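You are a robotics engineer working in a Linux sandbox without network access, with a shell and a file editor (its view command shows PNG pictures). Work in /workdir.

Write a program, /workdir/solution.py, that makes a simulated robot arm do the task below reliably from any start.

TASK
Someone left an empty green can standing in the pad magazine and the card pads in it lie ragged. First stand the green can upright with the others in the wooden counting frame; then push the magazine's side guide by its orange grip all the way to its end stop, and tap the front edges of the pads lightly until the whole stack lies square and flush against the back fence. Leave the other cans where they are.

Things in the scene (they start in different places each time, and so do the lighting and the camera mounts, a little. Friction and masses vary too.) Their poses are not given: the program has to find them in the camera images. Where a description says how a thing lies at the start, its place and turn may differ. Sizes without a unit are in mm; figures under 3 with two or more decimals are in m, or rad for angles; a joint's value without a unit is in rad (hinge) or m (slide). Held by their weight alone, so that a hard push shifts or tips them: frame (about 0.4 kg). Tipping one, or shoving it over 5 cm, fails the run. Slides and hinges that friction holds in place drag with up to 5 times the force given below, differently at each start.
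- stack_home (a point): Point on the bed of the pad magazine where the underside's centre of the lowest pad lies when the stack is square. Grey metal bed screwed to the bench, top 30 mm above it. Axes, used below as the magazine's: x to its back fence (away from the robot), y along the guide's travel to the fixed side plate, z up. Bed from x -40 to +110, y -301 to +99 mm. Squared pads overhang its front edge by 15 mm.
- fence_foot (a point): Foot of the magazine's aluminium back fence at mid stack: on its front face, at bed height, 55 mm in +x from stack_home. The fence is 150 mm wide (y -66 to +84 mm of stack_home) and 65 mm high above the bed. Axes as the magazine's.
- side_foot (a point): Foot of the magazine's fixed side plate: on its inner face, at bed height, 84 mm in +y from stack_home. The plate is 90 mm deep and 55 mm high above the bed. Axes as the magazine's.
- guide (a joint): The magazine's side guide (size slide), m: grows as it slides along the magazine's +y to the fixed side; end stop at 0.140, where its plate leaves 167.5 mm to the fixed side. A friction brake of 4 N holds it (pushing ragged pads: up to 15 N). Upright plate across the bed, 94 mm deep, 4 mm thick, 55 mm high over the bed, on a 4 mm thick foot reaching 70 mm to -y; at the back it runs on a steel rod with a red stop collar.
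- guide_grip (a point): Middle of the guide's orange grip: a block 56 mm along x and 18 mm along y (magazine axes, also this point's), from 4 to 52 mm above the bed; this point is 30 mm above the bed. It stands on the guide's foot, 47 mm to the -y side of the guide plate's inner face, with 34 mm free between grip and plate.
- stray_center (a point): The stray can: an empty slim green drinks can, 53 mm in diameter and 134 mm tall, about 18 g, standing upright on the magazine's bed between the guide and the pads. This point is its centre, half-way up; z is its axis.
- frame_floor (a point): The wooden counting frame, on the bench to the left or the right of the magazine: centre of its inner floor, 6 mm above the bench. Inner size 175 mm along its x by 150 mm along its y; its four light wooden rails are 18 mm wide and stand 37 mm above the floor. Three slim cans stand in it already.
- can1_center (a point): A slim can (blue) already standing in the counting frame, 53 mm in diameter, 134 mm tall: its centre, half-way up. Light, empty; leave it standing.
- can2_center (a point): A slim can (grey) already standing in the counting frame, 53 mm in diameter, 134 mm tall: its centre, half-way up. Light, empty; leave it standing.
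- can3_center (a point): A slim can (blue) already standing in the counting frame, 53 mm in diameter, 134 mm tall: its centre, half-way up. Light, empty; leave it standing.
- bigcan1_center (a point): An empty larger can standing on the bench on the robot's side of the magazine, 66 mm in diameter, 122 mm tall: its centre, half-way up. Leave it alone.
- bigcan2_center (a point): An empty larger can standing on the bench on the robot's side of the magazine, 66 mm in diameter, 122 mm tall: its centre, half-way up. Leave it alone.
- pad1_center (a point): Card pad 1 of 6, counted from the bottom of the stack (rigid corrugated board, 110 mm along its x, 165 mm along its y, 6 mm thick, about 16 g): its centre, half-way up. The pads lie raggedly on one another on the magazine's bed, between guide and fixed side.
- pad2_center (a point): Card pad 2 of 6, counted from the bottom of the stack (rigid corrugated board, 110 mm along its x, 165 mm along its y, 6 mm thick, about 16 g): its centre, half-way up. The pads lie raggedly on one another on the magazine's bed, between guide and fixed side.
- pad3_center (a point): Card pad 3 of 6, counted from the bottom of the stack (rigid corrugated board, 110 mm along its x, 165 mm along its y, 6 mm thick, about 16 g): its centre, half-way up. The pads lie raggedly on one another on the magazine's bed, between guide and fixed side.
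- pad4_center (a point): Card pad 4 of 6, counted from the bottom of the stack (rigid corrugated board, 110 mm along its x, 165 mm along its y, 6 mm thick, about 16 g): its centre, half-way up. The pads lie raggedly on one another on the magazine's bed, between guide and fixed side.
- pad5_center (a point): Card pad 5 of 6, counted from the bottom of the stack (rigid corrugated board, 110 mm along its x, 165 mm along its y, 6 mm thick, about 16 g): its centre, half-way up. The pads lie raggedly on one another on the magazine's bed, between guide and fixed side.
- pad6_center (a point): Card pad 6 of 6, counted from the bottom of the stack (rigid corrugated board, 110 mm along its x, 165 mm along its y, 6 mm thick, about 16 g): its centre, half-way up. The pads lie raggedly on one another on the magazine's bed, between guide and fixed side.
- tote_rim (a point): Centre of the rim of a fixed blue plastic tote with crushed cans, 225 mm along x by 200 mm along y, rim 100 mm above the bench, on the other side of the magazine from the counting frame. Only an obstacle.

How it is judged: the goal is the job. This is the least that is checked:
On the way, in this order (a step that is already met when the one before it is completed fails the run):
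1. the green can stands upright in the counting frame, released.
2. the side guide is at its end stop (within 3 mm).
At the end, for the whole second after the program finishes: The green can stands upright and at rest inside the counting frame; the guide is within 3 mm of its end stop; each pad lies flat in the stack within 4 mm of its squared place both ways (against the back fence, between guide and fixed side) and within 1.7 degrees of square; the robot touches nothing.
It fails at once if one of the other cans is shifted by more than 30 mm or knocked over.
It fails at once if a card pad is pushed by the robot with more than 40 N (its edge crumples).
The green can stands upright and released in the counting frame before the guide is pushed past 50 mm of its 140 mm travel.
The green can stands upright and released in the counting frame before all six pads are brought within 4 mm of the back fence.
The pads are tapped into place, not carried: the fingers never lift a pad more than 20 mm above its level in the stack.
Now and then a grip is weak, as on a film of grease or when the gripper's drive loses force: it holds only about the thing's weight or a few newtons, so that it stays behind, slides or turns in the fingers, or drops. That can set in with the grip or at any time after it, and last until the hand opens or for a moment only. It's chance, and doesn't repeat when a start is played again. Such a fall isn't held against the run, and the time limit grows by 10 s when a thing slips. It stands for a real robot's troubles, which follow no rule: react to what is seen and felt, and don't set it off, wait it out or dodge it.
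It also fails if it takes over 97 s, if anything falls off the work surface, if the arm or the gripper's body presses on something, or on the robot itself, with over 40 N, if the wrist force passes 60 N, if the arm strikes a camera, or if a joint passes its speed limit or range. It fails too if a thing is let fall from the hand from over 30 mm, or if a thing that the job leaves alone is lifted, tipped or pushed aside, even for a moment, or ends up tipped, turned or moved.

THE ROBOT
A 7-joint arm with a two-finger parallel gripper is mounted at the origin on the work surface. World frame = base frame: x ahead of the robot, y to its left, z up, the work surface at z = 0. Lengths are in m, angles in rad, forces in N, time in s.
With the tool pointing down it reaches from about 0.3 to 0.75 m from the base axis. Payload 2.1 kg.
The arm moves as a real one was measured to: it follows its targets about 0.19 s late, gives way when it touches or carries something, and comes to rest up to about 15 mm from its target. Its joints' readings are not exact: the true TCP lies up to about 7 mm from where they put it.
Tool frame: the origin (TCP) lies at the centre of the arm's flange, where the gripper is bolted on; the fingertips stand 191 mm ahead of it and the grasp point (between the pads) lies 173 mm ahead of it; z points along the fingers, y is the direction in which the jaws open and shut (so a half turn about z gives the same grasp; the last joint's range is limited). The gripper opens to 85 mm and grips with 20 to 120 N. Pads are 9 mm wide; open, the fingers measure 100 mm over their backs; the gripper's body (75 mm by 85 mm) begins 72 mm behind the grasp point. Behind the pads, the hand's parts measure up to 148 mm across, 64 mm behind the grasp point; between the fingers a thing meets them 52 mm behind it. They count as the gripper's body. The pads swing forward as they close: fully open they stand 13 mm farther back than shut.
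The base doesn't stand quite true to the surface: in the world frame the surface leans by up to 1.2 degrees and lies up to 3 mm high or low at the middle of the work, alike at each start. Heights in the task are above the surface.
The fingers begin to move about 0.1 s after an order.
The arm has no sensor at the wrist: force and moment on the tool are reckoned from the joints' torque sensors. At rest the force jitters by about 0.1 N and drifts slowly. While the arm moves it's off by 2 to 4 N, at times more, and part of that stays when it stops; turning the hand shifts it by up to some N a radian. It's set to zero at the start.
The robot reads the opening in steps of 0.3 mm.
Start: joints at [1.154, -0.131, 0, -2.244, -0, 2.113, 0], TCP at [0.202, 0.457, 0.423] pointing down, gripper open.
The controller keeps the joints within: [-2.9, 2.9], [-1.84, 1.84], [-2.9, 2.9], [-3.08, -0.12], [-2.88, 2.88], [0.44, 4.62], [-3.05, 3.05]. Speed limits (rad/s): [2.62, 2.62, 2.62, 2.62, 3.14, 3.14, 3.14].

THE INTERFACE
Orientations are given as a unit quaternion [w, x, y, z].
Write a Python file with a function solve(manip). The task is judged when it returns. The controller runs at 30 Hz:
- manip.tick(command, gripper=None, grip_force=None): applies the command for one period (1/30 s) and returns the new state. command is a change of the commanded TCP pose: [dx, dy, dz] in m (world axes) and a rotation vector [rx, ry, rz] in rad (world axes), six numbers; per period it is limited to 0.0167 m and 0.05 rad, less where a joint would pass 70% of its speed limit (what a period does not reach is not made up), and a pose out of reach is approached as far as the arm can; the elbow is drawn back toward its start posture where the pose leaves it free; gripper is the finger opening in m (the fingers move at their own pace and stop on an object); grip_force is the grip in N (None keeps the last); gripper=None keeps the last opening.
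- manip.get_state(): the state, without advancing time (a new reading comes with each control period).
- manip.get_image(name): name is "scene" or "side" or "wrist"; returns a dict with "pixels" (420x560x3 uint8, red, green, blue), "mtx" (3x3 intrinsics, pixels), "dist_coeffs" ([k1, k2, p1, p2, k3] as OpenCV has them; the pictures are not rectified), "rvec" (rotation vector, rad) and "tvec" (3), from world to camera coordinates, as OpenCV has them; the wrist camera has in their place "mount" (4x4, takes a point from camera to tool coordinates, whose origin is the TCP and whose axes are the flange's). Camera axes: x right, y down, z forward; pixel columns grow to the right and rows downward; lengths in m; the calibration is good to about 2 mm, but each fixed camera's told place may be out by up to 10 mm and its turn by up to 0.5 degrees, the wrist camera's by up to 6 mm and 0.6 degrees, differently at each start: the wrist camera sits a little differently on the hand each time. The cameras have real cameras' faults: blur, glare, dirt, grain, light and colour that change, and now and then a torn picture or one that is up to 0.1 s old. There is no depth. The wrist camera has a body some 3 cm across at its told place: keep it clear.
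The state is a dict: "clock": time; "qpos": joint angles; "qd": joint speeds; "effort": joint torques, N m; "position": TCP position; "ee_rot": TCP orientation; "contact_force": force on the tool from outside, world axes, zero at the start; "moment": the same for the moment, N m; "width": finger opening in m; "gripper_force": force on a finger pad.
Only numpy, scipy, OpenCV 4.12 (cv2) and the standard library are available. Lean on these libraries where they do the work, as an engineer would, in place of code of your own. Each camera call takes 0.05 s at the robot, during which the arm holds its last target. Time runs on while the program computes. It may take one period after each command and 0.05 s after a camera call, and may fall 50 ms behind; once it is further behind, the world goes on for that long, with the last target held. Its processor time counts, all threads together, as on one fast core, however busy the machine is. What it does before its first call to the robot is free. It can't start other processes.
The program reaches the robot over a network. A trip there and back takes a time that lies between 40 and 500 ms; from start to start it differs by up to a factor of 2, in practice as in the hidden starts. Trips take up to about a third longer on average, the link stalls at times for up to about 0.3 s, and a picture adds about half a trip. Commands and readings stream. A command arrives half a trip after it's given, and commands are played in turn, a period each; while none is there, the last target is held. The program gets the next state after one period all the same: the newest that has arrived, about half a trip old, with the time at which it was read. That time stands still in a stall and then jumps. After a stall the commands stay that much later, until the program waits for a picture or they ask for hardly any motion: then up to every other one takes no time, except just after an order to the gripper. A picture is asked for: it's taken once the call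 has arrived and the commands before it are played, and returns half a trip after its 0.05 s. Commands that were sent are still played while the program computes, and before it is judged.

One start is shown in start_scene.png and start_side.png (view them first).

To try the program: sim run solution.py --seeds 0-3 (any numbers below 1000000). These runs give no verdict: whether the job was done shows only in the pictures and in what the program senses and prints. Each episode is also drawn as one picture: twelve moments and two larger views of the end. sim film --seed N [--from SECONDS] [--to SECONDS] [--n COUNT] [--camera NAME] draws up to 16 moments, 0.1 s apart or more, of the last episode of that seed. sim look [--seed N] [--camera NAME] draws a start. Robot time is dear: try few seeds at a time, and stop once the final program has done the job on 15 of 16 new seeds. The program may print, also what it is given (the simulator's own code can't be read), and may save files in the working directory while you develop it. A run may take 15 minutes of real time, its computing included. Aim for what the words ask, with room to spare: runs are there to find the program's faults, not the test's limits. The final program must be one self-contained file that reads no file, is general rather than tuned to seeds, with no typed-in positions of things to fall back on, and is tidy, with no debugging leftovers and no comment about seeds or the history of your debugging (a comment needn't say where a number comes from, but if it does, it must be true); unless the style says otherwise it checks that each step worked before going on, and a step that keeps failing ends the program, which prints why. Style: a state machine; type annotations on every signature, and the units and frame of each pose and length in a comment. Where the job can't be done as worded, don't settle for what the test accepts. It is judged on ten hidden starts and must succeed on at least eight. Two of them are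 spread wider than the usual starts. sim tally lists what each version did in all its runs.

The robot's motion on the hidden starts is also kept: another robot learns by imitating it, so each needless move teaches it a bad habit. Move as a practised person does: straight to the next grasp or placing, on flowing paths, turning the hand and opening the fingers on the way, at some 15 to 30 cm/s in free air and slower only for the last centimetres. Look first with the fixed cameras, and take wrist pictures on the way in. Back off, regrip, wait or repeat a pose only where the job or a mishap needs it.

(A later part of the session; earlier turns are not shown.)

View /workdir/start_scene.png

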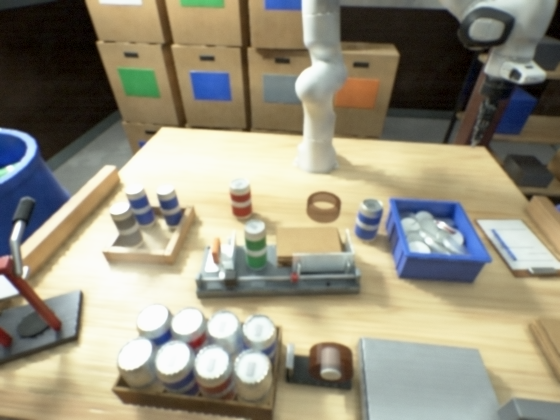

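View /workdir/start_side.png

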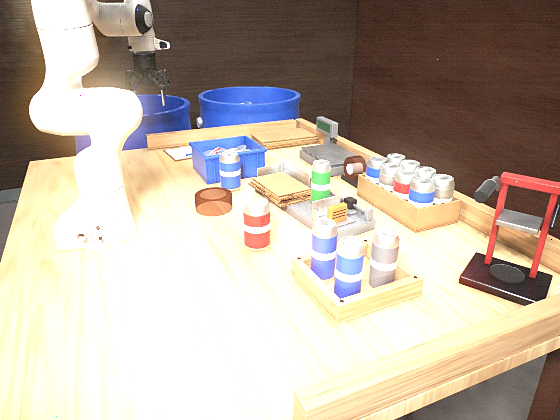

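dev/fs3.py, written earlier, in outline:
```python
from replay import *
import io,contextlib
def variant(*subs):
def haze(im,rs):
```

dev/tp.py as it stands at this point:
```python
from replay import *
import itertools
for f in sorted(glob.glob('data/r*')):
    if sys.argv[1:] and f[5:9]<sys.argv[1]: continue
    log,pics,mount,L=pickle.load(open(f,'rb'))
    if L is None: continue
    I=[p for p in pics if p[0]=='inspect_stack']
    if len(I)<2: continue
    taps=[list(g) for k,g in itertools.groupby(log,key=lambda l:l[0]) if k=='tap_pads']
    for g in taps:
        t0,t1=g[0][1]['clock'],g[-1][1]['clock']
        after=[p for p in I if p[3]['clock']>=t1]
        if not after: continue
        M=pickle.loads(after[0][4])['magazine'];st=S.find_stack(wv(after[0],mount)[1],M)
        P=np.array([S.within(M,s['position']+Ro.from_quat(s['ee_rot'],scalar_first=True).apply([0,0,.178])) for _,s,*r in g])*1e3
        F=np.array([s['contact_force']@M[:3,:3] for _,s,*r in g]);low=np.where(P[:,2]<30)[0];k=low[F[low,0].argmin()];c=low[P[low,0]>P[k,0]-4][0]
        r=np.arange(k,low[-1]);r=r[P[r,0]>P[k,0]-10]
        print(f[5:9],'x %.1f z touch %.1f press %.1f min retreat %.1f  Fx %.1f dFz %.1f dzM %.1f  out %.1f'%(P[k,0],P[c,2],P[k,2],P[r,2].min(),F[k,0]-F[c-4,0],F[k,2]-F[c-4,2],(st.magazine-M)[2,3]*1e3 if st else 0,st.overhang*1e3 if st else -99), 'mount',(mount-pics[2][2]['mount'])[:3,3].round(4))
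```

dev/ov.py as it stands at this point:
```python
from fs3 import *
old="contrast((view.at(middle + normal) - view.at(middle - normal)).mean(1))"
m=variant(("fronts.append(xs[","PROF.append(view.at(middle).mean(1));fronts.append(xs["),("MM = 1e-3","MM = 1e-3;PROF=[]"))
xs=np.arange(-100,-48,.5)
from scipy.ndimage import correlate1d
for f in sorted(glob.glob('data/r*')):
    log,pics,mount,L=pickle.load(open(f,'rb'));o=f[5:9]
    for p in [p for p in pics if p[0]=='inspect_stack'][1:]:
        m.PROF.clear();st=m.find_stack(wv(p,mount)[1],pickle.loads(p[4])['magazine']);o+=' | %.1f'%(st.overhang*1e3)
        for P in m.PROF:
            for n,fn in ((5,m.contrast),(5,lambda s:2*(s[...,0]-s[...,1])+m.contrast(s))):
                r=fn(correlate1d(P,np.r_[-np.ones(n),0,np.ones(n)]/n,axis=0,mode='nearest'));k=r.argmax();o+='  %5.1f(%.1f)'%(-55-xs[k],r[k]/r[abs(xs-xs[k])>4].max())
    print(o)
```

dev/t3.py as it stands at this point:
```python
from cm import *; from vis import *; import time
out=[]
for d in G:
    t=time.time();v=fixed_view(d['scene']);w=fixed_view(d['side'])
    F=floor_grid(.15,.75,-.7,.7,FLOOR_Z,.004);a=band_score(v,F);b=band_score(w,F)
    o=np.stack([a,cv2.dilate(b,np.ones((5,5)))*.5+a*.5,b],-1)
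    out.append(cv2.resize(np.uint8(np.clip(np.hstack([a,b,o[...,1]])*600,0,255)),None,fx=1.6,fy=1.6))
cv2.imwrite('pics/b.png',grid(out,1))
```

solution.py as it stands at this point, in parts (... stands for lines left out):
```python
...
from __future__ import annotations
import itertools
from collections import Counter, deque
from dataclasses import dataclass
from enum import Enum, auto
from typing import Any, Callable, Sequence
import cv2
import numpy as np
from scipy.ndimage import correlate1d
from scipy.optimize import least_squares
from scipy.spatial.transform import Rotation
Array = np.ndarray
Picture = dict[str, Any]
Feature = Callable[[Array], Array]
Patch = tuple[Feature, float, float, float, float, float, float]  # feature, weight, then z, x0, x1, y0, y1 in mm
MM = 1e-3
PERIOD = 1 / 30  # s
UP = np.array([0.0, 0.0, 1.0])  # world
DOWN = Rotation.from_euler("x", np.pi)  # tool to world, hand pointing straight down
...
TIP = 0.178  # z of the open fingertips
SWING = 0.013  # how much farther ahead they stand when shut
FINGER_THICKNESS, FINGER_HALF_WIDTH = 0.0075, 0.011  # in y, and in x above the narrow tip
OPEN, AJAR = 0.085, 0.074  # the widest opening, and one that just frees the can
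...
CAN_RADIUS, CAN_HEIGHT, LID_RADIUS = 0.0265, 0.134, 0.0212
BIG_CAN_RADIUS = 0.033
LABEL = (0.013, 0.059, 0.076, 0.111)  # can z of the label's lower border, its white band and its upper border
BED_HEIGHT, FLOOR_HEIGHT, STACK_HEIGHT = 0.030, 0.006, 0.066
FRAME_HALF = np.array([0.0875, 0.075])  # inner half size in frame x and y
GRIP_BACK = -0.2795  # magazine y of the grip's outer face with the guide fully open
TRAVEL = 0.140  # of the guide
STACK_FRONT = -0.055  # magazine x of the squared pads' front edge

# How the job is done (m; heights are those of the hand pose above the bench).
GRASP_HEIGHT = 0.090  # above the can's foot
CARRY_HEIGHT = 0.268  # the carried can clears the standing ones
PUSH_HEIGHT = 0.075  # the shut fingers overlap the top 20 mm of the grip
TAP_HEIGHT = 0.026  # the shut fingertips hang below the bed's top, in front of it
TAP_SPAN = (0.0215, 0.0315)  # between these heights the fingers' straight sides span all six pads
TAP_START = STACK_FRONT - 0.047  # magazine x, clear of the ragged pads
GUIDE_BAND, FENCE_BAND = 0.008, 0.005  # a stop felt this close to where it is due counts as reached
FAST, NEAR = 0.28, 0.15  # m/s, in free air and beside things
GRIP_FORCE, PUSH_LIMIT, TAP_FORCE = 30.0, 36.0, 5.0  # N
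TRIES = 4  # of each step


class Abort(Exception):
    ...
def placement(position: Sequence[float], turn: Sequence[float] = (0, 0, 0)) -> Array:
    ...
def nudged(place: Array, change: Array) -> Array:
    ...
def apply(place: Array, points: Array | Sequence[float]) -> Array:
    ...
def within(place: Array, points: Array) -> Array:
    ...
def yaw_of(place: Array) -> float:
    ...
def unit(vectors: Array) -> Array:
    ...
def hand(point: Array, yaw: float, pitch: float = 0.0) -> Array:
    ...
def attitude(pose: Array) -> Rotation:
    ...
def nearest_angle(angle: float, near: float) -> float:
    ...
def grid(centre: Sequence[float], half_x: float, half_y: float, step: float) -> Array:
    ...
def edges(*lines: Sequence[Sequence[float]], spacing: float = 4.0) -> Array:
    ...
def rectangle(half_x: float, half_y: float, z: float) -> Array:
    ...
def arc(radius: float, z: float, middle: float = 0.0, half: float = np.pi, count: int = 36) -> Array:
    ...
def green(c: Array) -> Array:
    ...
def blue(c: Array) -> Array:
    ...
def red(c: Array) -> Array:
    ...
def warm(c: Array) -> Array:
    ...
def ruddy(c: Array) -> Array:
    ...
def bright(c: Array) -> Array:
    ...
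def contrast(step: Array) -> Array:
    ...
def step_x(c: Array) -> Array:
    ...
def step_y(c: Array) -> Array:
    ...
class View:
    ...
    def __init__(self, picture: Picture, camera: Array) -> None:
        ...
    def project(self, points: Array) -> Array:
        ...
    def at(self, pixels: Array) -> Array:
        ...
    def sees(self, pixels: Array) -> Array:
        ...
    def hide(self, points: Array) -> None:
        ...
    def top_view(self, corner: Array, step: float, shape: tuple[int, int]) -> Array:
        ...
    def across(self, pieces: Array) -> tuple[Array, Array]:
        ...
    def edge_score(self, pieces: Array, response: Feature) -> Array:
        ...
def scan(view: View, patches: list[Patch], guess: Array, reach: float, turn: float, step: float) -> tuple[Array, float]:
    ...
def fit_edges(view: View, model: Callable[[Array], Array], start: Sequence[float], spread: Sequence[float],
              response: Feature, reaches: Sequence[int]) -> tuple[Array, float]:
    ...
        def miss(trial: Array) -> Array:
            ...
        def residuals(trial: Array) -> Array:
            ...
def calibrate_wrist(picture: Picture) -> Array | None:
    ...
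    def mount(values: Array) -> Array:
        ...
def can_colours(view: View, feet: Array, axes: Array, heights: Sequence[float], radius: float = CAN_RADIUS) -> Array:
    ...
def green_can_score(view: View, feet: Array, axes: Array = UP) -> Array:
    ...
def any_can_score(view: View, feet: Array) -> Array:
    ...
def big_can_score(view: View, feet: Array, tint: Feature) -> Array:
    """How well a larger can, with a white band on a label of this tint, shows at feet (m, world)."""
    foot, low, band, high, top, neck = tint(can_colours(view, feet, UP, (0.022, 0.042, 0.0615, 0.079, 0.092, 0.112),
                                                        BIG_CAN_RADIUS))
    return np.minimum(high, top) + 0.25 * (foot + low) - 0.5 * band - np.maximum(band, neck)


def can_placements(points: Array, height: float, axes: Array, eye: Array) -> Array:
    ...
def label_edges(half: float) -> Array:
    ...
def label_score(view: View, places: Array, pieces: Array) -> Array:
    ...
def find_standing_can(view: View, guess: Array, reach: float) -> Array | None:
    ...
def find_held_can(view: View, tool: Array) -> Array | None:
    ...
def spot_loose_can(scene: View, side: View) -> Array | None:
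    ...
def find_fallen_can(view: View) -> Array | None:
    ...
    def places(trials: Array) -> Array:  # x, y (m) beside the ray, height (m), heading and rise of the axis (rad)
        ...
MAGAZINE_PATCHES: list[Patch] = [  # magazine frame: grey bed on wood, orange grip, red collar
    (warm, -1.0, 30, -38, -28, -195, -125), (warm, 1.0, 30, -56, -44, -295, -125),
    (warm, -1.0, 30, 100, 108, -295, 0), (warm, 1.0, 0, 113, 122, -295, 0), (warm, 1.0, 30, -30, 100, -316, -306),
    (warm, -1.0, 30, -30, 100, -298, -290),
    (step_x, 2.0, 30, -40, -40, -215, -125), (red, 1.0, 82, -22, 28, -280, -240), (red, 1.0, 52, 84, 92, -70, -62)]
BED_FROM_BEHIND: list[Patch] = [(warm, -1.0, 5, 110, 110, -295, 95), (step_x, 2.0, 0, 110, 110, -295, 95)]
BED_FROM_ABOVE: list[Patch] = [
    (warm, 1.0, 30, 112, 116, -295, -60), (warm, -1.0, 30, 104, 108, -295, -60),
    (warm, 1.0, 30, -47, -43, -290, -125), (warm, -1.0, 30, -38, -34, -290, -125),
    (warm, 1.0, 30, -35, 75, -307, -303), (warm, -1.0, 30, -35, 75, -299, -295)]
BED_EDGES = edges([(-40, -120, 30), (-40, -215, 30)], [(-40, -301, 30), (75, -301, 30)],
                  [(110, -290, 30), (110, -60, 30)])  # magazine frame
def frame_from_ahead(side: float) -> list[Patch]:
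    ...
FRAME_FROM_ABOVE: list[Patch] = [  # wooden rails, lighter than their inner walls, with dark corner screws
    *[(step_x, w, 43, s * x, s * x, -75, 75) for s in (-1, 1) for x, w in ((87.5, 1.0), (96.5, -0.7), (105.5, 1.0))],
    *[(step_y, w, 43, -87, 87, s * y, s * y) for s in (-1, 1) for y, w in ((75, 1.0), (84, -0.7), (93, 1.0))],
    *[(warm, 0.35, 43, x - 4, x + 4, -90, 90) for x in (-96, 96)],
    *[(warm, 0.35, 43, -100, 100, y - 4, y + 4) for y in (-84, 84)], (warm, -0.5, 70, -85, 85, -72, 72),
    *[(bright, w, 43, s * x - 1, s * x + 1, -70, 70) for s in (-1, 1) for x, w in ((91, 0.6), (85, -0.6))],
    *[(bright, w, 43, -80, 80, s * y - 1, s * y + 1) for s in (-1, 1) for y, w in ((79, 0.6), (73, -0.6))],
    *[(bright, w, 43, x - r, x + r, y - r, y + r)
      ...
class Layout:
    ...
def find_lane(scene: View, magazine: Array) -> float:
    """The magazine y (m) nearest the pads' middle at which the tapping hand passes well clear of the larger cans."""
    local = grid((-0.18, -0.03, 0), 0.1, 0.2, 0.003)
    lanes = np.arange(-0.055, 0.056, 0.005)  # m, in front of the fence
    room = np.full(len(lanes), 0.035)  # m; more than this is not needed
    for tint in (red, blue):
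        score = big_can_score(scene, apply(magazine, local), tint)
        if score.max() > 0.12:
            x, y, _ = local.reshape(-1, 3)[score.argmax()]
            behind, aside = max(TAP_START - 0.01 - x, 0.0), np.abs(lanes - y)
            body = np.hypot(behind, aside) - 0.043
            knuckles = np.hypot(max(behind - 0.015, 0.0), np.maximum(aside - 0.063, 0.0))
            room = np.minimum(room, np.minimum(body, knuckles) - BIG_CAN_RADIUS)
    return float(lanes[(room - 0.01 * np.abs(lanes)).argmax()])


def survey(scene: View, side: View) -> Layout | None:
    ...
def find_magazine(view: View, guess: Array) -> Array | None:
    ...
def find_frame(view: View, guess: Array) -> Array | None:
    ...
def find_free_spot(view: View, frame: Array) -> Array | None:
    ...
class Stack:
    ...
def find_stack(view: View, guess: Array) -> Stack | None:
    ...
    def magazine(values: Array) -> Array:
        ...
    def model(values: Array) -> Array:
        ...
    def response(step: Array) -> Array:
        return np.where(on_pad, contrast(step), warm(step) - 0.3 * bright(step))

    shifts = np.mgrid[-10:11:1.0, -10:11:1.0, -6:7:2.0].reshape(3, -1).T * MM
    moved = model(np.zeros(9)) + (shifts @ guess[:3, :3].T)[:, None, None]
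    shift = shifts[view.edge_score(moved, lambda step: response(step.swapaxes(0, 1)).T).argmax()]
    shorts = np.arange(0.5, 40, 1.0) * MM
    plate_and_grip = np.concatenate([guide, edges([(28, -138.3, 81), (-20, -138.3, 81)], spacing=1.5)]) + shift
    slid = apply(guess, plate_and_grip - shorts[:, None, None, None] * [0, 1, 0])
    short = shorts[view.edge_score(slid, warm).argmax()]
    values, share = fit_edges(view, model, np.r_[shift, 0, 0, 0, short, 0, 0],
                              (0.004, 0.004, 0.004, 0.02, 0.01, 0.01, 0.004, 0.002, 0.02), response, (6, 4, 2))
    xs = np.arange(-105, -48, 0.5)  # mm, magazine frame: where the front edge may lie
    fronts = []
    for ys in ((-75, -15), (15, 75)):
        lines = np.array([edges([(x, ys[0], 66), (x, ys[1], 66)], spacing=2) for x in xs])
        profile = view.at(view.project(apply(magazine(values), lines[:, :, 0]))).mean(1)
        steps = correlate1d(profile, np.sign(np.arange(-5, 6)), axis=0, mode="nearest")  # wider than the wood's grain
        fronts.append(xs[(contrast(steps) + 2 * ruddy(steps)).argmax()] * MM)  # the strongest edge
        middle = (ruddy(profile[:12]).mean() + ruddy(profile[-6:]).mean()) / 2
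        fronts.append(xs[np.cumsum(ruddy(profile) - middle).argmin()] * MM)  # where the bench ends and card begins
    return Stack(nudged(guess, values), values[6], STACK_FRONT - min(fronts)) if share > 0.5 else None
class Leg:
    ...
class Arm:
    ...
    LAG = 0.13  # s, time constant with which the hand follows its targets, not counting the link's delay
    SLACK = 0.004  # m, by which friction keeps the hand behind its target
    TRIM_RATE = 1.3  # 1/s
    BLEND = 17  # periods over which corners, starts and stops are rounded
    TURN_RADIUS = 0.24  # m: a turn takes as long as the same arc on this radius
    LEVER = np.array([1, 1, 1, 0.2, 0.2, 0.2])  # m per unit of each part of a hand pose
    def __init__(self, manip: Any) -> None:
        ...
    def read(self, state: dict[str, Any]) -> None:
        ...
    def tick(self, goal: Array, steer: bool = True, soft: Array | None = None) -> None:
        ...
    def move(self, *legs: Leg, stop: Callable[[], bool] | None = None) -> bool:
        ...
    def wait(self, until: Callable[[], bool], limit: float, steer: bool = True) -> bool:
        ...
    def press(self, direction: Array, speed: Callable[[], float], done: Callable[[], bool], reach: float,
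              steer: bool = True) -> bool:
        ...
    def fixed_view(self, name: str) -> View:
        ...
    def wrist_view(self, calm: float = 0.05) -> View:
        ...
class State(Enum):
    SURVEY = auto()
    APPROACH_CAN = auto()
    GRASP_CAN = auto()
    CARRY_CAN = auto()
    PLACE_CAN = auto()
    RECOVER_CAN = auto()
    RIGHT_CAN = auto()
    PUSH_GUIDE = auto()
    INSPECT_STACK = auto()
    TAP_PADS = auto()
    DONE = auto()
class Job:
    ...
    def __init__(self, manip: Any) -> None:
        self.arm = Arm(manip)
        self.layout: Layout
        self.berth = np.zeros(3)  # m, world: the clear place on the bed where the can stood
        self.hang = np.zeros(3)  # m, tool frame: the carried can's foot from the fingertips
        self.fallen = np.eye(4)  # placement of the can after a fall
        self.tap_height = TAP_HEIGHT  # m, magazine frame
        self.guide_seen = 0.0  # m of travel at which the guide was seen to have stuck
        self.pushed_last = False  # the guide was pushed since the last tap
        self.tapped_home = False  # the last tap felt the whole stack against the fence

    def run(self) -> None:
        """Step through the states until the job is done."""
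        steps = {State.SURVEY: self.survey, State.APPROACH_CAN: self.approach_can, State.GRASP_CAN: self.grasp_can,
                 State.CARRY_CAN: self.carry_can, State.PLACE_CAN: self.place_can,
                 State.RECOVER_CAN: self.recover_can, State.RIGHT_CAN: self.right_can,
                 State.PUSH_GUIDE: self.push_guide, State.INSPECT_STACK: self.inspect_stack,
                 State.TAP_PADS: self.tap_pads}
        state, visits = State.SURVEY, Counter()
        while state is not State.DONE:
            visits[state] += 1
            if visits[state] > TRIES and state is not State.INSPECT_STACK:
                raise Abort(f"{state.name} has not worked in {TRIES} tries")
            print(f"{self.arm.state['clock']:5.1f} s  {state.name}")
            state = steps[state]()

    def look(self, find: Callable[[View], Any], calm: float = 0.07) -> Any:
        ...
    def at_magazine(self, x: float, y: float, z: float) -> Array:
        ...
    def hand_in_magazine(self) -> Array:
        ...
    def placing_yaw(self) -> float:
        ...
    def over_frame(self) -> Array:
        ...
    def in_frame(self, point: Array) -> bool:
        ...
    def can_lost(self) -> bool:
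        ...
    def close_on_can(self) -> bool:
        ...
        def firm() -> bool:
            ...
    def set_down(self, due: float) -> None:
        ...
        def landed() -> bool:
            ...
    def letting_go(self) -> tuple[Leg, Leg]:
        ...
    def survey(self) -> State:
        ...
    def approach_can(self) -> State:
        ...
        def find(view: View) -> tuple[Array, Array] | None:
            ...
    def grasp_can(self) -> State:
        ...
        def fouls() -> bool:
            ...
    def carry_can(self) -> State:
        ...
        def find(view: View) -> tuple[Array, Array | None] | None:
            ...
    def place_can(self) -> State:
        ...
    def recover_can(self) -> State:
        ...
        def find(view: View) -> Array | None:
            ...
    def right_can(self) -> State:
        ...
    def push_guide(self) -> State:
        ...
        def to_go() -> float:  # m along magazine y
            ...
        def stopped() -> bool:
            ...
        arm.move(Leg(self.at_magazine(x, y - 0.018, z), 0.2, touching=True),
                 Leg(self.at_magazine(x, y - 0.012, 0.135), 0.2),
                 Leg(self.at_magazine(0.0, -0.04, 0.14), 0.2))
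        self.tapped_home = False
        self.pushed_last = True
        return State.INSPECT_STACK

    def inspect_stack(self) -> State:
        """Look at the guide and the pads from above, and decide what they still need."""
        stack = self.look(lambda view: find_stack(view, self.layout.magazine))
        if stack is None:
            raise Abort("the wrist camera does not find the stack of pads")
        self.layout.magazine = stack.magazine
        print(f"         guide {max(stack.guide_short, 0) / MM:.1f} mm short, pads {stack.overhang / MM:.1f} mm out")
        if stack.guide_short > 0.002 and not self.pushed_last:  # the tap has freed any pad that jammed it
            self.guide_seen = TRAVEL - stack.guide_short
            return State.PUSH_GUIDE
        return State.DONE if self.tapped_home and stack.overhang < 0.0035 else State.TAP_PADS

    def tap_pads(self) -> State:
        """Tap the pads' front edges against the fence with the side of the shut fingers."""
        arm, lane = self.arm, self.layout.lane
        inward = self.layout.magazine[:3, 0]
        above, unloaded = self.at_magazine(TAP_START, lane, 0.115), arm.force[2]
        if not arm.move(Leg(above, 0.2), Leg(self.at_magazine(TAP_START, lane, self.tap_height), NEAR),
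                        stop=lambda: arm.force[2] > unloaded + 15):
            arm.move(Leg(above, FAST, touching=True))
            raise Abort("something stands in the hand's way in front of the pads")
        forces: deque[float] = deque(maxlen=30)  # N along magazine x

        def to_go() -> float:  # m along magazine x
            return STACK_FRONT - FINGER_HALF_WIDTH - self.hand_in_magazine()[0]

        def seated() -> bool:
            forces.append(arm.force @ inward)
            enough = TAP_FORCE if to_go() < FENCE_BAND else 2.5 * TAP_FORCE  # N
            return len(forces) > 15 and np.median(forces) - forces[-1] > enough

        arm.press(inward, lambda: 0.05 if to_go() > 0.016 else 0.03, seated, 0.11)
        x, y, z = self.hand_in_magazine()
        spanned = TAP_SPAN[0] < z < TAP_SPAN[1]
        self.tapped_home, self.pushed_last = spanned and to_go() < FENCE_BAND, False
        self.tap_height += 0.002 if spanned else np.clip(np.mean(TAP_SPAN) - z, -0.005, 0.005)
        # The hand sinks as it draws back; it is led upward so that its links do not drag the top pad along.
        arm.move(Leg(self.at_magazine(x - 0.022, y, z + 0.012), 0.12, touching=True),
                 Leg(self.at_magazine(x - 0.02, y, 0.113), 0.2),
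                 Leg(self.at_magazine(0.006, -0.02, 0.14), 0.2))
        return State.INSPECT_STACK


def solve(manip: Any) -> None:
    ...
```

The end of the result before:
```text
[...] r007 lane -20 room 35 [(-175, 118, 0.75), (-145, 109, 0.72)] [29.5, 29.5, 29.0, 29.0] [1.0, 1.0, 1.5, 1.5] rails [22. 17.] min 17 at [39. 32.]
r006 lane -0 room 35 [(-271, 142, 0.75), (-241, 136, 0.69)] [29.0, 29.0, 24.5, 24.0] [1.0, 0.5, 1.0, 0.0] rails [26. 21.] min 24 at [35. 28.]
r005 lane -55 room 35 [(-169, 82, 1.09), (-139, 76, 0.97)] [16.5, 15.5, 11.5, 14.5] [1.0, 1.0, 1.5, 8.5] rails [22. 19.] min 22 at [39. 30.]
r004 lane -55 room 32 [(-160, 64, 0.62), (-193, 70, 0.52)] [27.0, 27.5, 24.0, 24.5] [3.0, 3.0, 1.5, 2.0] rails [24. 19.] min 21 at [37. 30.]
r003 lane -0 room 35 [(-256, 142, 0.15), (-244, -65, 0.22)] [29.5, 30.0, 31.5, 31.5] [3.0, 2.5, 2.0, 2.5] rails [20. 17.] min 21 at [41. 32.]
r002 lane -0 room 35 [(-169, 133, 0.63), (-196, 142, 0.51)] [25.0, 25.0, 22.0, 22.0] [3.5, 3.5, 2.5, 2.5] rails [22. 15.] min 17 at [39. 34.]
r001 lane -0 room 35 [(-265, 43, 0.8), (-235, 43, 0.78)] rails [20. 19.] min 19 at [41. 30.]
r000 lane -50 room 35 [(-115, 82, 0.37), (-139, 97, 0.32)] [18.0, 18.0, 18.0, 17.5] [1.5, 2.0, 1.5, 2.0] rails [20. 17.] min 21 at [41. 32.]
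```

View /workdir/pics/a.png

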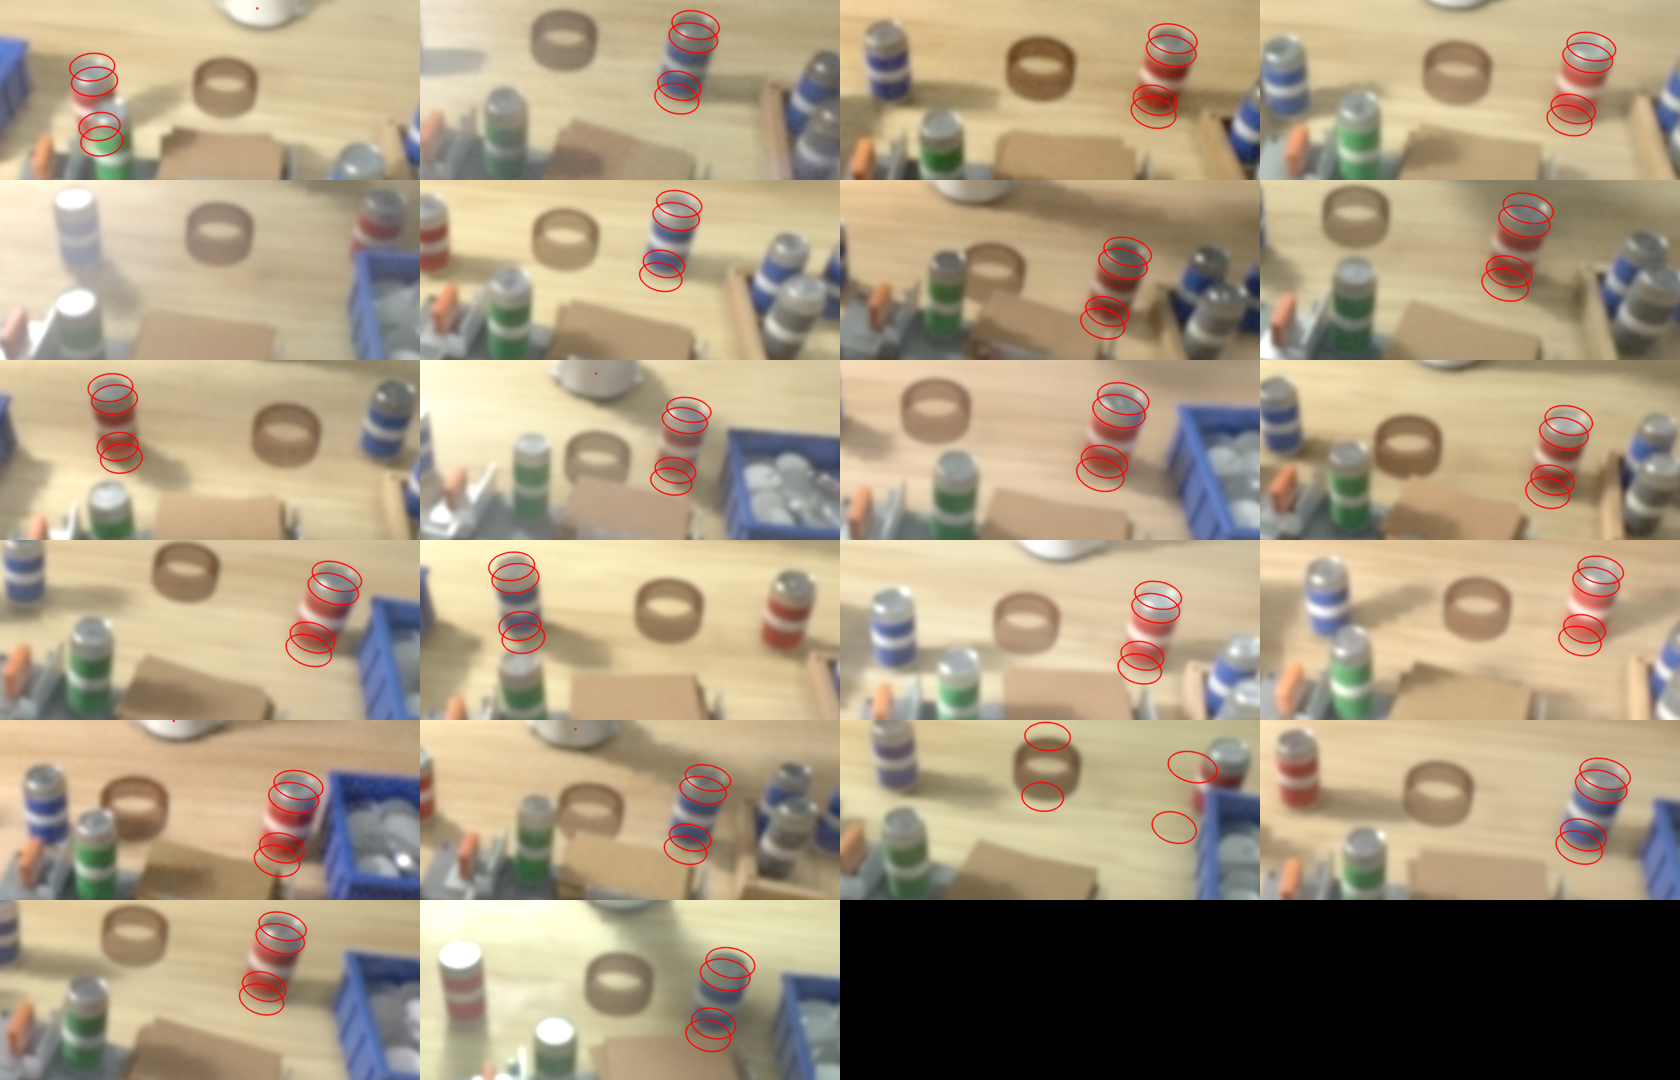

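```bash
cd /workdir && python3 - <<'E'
s=open('solution.py').read()
def R(a,b):
    global s
    assert s.count(a)==1,a
    s=s.replace(a,b)
R('''    foot, low, band, high, top, neck = tint(can_colours(view, feet, UP, (0.022, 0.042, 0.0615, 0.079, 0.092, 0.112),
                                                        BIG_CAN_RADIUS))
''','''    colours = can_colours(view, feet, UP, (0.022, 0.042, 0.0615, 0.079, 0.092, 0.112), BIG_CAN_RADIUS)
    foot, low, band, high, top, neck = np.maximum(tint(colours), 0)
''')
R("score.max() > 0.12","score.max() > 0.07")
R("np.full(len(lanes), 0.035)","np.full(len(lanes), 0.03)")
R("0.01 * np.abs(lanes))","0.01 * np.abs(lanes + 0.015))")
R("The magazine y (m) nearest the pads' middle at which","The magazine y (m) near the pads' middle at which")
open('solution.py','w').write(s)
E
python3 dev/ln.py | cut -c1-80
cat > dev/ov2.py <<'E'
from fs3 import *
import matplotlib; matplotlib.use('Agg'); import matplotlib.pyplot as plt
E
cat > dev/ov2.py <<'E'
from fs3 import *
m=variant(("        middle = (ruddy","        PROF.append((profile,steps));middle = (ruddy"),("MM = 1e-3","MM = 1e-3;PROF=[]"))
xs=np.arange(-105,-48,.5);out=[]
for f in sorted(glob.glob('data/r*')):
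    log,pics,mount,L=pickle.load(open(f,'rb'));o=f[5:9]
    for p in [p for p in pics if p[0]=='inspect_stack']:
        m.PROF.clear();v=wv(p,mount)[1];m.find_stack(v,pickle.loads(p[4])['magazine'])
        for P,st in m.PROF:
            r=m.ruddy(P);e=m.contrast(st)+2*m.ruddy(st);k=np.cumsum(r-(r[:12].mean()+r[-6:].mean())/2).argmin()
            if xs[k]<xs[e.argmax()]-2: print(o,-55-xs[k],-55-xs[e.argmax()],'ratio %.2f'%(e[max(k-2,0):k+3].max()/e.max()),'ruddy step share %.2f'%(m.ruddy(st)[k]/5/(r[-6:].mean()-r[:12].mean())),'diff %.3f'%(r[-6:].mean()-r[:12].mean()));out.append(np.uint8(v.pixels[40:220,150:450,::-1]*(240/v.pixels[40:220,150:450].max())))
cv2.imwrite('pics/b.png',cv2.resize(grid(out,3),None,fx=2,fy=2))
E
python3 dev/ov2.py
```

View /workdir/pics/b.png

```text
r027 lane -15 room 30 [(-130, -209, 0.42)] [17.5, 18.0, 18.0, 18.5] [1.5, 2.0, 0
r026 lane -15 room 30 [(-259, 37, 0.26)] [14.5, 14.5, 11.5, 14.0] [0.5, 1.0, 1.5
r025 lane -15 room 30 [(-217, 133, 1.13)] [22.0, 22.0, 24.0, 24.5] [1.5, 2.0, 0.
r024 lane -15 room 30 [(-217, 133, 1.13)] [23.0, 23.0, 25.5, 26.0] [13.5, 14.0, 
r023 lane -15 room 30 [(-259, 37, 0.26)] [14.5, 14.5, 11.5, 14.5] [6.5, 6.5, 5.5
r022 lane -15 room 30 [(-130, -209, 0.42)] [8.0, 17.5, 17.0, 17.5] [0.5, 1.5, 1.
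r021 lane -15 room 30 [(-217, 127, 0.81)] [21.5, 22.5, 15.0, 21.0] [3.0, 3.0, 0.
r020 lane -15 room 30 [(-280, -38, 0.07), (-238, 166, 0.08)] [26.0, 26.5, 26.0, 
r019 lane -15 room 30 [(-190, 136, 0.12), (-262, 13, 0.3)] [19.5, 19.5, 18.5, 18
r018 lane -45 room 30 [(-169, 67, 0.75), (-214, 169, 0.27)] [26.0, 26.5, 24.5, 2
r017 lane -15 room 30 [(-217, 127, 0.81)]
r015 lane -15 room 30 [(-241, 25, 0.75), (-223, 169, 0.16)] [24.5, 24.5, 22.0, 2
r014 lane -15 room 30 [(-229, -182, 0.65)] [22.0, 22.5, 19.0, 19.5] [1.0, 1.0, 1
r013 lane -15 room 30 [(-205, 43, 0.35), (-220, 166, 0.15)] [23.0, 23.5, 25.0, 2
r012 lane -15 room 30 [(-217, 52, 0.79), (-262, 169, 0.14)] [28.5, 28.5, 26.0, 2
r011 lane -15 room 30 [(-202, 97, 0.78)] [26.5, 26.5, 26.0, 26.5] [4.0, 4.5, 3.0
r010 lane -15 room 30 [(-202, 97, 0.78)]
r009 lane -15 room 30 [(-268, 115, 0.82)] [33.0, 33.5, 30.5, 31.0] [2.5, 3.0, 2.
r008 lane -15 room 30 [(-157, 169, 0.23)] [25.5, 25.5, 25.5, 25.5] [1.5, 1.5, 1.
r007 lane -15 room 30 [(-175, 118, 0.75)] [29.5, 29.5, 29.0, 29.0] [1.0, 1.0, 1.
r006 lane -15 room 30 [(-271, 142, 0.75), (-127, -230, 0.25)] [29.0, 29.0, 24.5,
r005 lane -30 room 30 [(-169, 82, 1.09), (-247, 169, 0.12)] [16.5, 15.5, 11.5, 1
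r004 lane -55 room 9 [(-157, 37, 0.15), (-193, 67, 0.35)] [27.0, 27.5, 24.0, 24.
r003 lane -15 room 30 [(-256, 142, 0.15)] [29.5, 30.0, 31.5, 31.5] [3.0, 2.5, 2.
r002 lane -15 room 30 [(-151, 154, 0.11), (-196, 142, 0.48)] [25.0, 25.0, 22.0, 
r001 lane -15 room 30 [(-265, 43, 0.8), (-280, 169, 0.1)] rails [20. 19.] min 19
r000 lane -55 room 30 [(-217, -38, 0.1), (-139, 97, 0.22)] [18.0, 18.0, 18.0, 17
r005 14.5 11.5 ratio 0.56 ruddy step share 0.20 diff 0.024
r005 8.5 1.5 ratio 0.46 ruddy step share 0.85 diff 0.018
r021 21.0 15.0 ratio 0.68 ruddy step share 0.59 diff 0.082
r022 17.5 8.0 ratio 0.88 ruddy step share 0.73 diff 0.117
r023 14.5 11.5 ratio 0.82 ruddy step share 0.85 diff 0.114
r026 14.0 11.5 ratio 0.94 ruddy step share 1.07 diff 0.113
```

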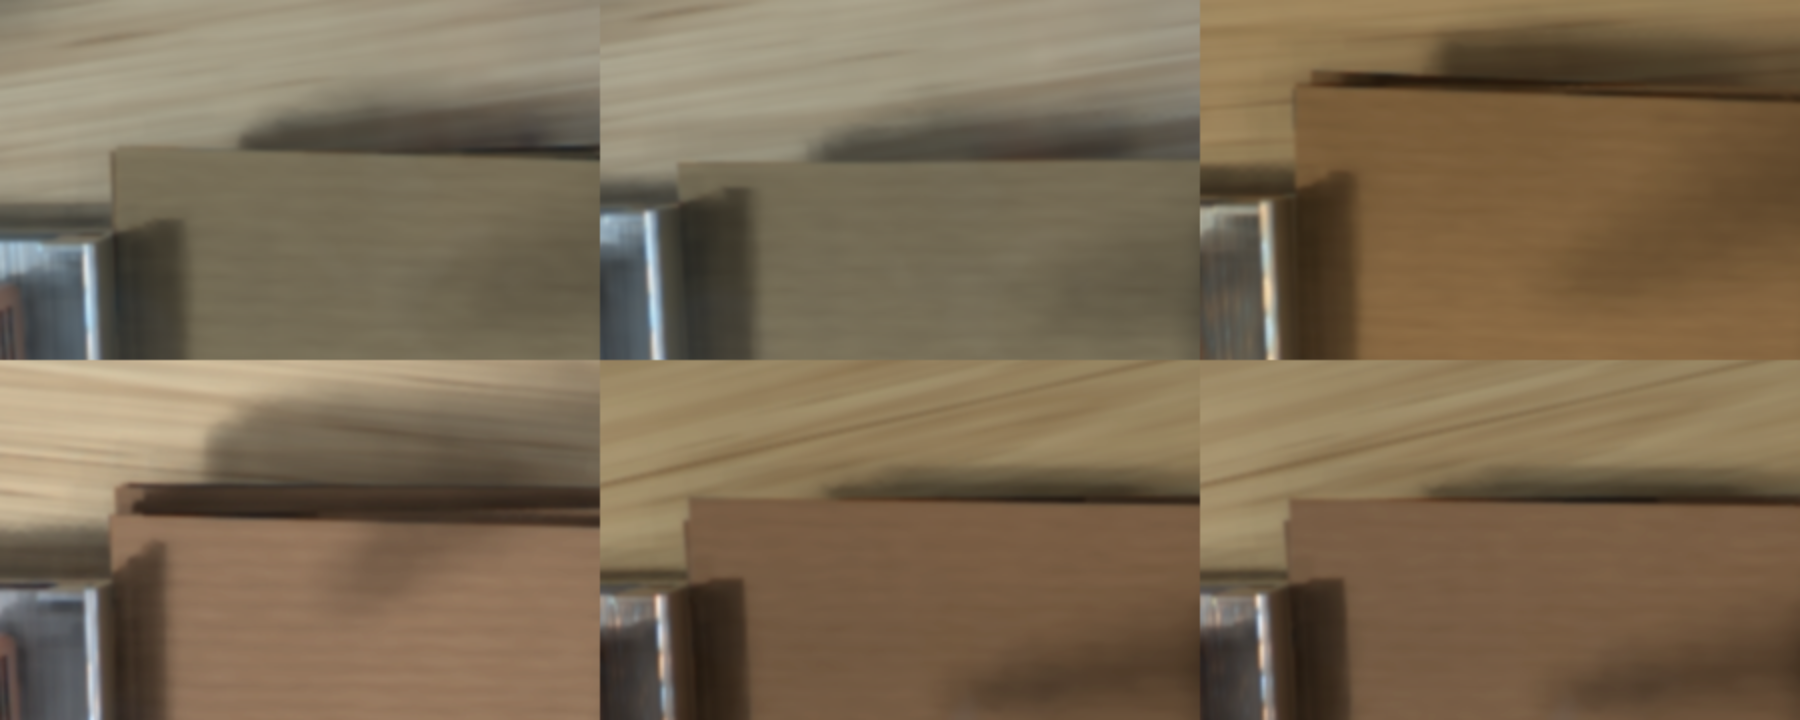

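```bash
cd /workdir && python3 - <<'E'
s=open('solution.py').read()
def R(a,b):
    global s
    assert s.count(a)==1,a
    s=s.replace(a,b)
R('''        middle = (ruddy(profile[:12]).mean() + ruddy(profile[-6:]).mean()) / 2
        fronts.append(xs[np.cumsum(ruddy(profile) - middle).argmin()] * MM)  # where the bench ends and card begins
''','''        bench, card = ruddy(profile[:12]).mean(), ruddy(profile[-6:]).mean()
        if card > bench + 0.04:  # by their hues, where the bench ends and the farthest pad begins
            fronts.append(xs[np.cumsum(ruddy(profile) - (bench + card) / 2).argmin()] * MM)
''')
R("grid((-0.18, -0.03, 0), 0.1, 0.2, 0.003)","grid((-0.17, -0.03, 0), 0.09, 0.165, 0.003)")
R("    for tint in (red, blue):\n","    for tint, least in ((red, 0.22), (blue, 0.08)):\n")
R("score.max() > 0.07","score.max() > least")
R("        self.tap_height = TAP_HEIGHT  # m, magazine frame\n","        self.tap_start, self.tap_height = TAP_START, TAP_HEIGHT  # m, magazine x and z\n")
R("        return State.DONE if self.tapped_home","        self.tap_start = min(TAP_START, STACK_FRONT - stack.overhang - FINGER_HALF_WIDTH - 0.006)\n        return State.DONE if self.tapped_home")
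R("self.at_magazine(TAP_START, lane, 0.115)","self.at_magazine(self.tap_start, lane, 0.115)")
R("self.at_magazine(TAP_START, lane, self.tap_height)","self.at_magazine(self.tap_start, lane, self.tap_height)")
R("TAP_START = STACK_FRONT - 0.047  # magazine x, clear of the ragged pads","TAP_START = STACK_FRONT - 0.045  # magazine x at which the fingers come down, unless pads stand out farther")
open('solution.py','w').write(s)
E
awk 'length>120{print FILENAME":"FNR": "length}' solution.py; python3 dev/ln.py | cut -c1-62 | head -30
cp dev/go.py dev/go2.py; echo "# v2" >> dev/go2.py; sim run dev/go2.py --seeds 34,16,21 2>&1 | cut -c1-200 | grep -v -E "APPROACH|SURVEY|GRASP|INSPECT"; python3 dev/tp.py r028; sim tally | tail -2; python3 dev/ln.py | head -3
```

```text
r027 lane -15 room 30 [] [17.5, 18.0, 18.0, 18.5] [1.5, 2.0, 0
r026 lane -15 room 30 [(-257, 39, 0.26)] [14.5, 14.5, 11.5, 14
r025 lane -15 room 30 [(-218, 132, 1.07)] [22.0, 22.0, 24.0, 2
r024 lane -15 room 30 [(-218, 132, 1.07)] [23.0, 23.0, 25.5, 2
r023 lane -15 room 30 [(-257, 39, 0.26)] [14.5, 14.5, 11.5, 14
r022 lane -15 room 30 [] [8.0, 17.5, 17.0, 17.5] [0.5, 1.5, 1.
r021 lane -15 room 30 [(-218, 126, 0.83)] [21.5, 22.5, 15.0, 2
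r020 lane -15 room 30 [] [26.0, 26.5, 26.0, 26.0] [2.0, 2.0, 1
r019 lane -15 room 30 [(-260, 12, 0.28)] [19.5, 19.5, 18.5, 18
r018 lane -45 room 30 [(-167, 66, 0.77)] [26.0, 26.5, 24.5, 23
r017 lane -15 room 30 [(-218, 126, 0.83)]
r015 lane -15 room 30 [(-239, 27, 0.77)] [24.5, 24.5, 22.0, 22
r014 lane -15 room 30 [(-230, -180, 0.65)] [22.0, 22.5, 19.0, 
r013 lane -15 room 30 [(-206, 42, 0.37)] [23.0, 23.5, 25.0, 25
r012 lane -15 room 30 [(-218, 51, 0.77)] [28.5, 28.5, 26.0, 26
r011 lane -15 room 30 [(-200, 96, 0.75)] [26.5, 26.5, 26.0, 26
r010 lane -15 room 30 [(-200, 96, 0.75)]
r009 lane -15 room 30 [(-260, 123, 0.51)] [33.0, 33.5, 30.5, 3
r008 lane -15 room 30 [] [25.5, 25.5, 25.5, 25.5] [1.5, 1.5, 1
r007 lane -15 room 30 [(-173, 120, 0.76)] [29.5, 29.5, 29.0, 2
r006 lane -15 room 30 [(-206, 132, 0.43)] [29.0, 29.0, 24.5] [
r005 lane -30 room 30 [(-170, 78, 1.05)] [16.5, 11.5] [1.0, 1.
r004 lane -15 room 30 [(-194, 69, 0.37)] [27.0, 27.5, 24.0, 24
r003 lane -15 room 30 [] [29.5, 30.0, 31.5, 31.5] [3.0, 2.5, 2
r002 lane -15 room 30 [(-197, 135, 0.37)] [25.0, 25.0, 22.0, 2
r001 lane -15 room 30 [(-260, 45, 0.57)] rails [20. 19.] min 1
r000 lane -30 room 30 [(-140, 96, 0.23)] [18.0, 18.0, 18.0, 17
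seed 34: ran (30.22 s, 1.0 s of it while the program computed)
  peaks (forces smoothed over 0.04 s; joint_speed as a share of its limit): {'wrist_N': 42.08, 'joint_speed': 0.24}
  printed:
      6.3 s  CARRY_CAN
     10.1 s  PLACE_CAN
     14.1 s  PUSH_GUIDE
             guide 0.0 mm short, pads 28.5 mm out
     23.2 s  TAP_PADS
             guide 0.1 mm short, pads 3.0 mm out
    Done: the can stands in the frame, the guide is shut and the stack is square.
    saved r028_16664
seed 16: ran (29.21 s, 0.99 s of it while the program computed)
  peaks (forces smoothed over 0.04 s; joint_speed as a share of its limit): {'wrist_N': 31.23, 'joint_speed': 0.46}
  printed:
      7.1 s  CARRY_CAN
     10.2 s  PLACE_CAN
     14.8 s  PUSH_GUIDE
             guide 0.0 mm short, pads 26.0 mm out
     22.0 s  TAP_PADS
             guide 0.5 mm short, pads 1.5 mm out
    Done: the can stands in the frame, the guide is shut and the stack is square.
    saved r029_12749
seed 21: ran (30.14 s, 1.02 s of it while the program computed)
  peaks (forces smoothed over 0.04 s; joint_speed as a share of its limit): {'wrist_N': 28.25, 'joint_speed': 0.23}
  printed:
      6.3 s  CARRY_CAN
     10.5 s  PLACE_CAN
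     14.8 s  PUSH_GUIDE
             guide 0.0 mm short, pads 14.5 mm out
     23.2 s  TAP_PADS
             guide 0.2 mm short, pads 2.0 mm out
    Done: the can stands in the frame, the guide is shut and the stack is square.
    saved r030_13146
seed 16 drawn, picture: /workdir/pics/film_53_16.png
seed 21 drawn, picture: /workdir/pics/film_53_21.png
seed 34 drawn, picture: /workdir/pics/film_53_34.png
3 run
r028 x -65.8 z touch 29.7 press 25.9 min retreat 25.7  Fx -8.3 dFz 5.5 dzM -0.3  out 3.0 mount [-0.002  -0.0043  0.0014]
r029 x -65.4 z touch 29.8 press 28.0 min retreat 27.7  Fx -10.1 dFz 5.2 dzM -0.9  out 1.5 mount [-0.0018 -0.0026  0.0033]
r030 x -66.3 z touch 29.8 press 27.7 min retreat 27.4  Fx -7.1 dFz 3.4 dzM -0.3  out 2.0 mount [ 0.003  -0.0011  0.0031]
version 11, dev/go2.py: 3 runs, on seeds 16,21,34; peak wrist force 42 N, highest fall 0 mm, largest shift of a thing to be left alone 0 mm
The program as it stands hasn't run.
r030 lane -15 room 30 [(-257, 39, 0.26)] [14.5, 14.5, 14.5, 14.5] [1.0, 1.0, 1.0, 2.0] rails [20. 17.] min 18 at [41. 32.]
r029 lane -15 room 30 [] [25.5, 26.0, 25.0, 25.0] [1.5, 1.5, 1.0, 1.0] rails [18. 15.] min 15 at [43. 34.]
r028 lane -55 room 30 [(-131, 75, 0.75)] [28.5, 21.5] [2.5, 3.0, 1.0] rails [20. 21.] min 24 at [41. 28.]
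```

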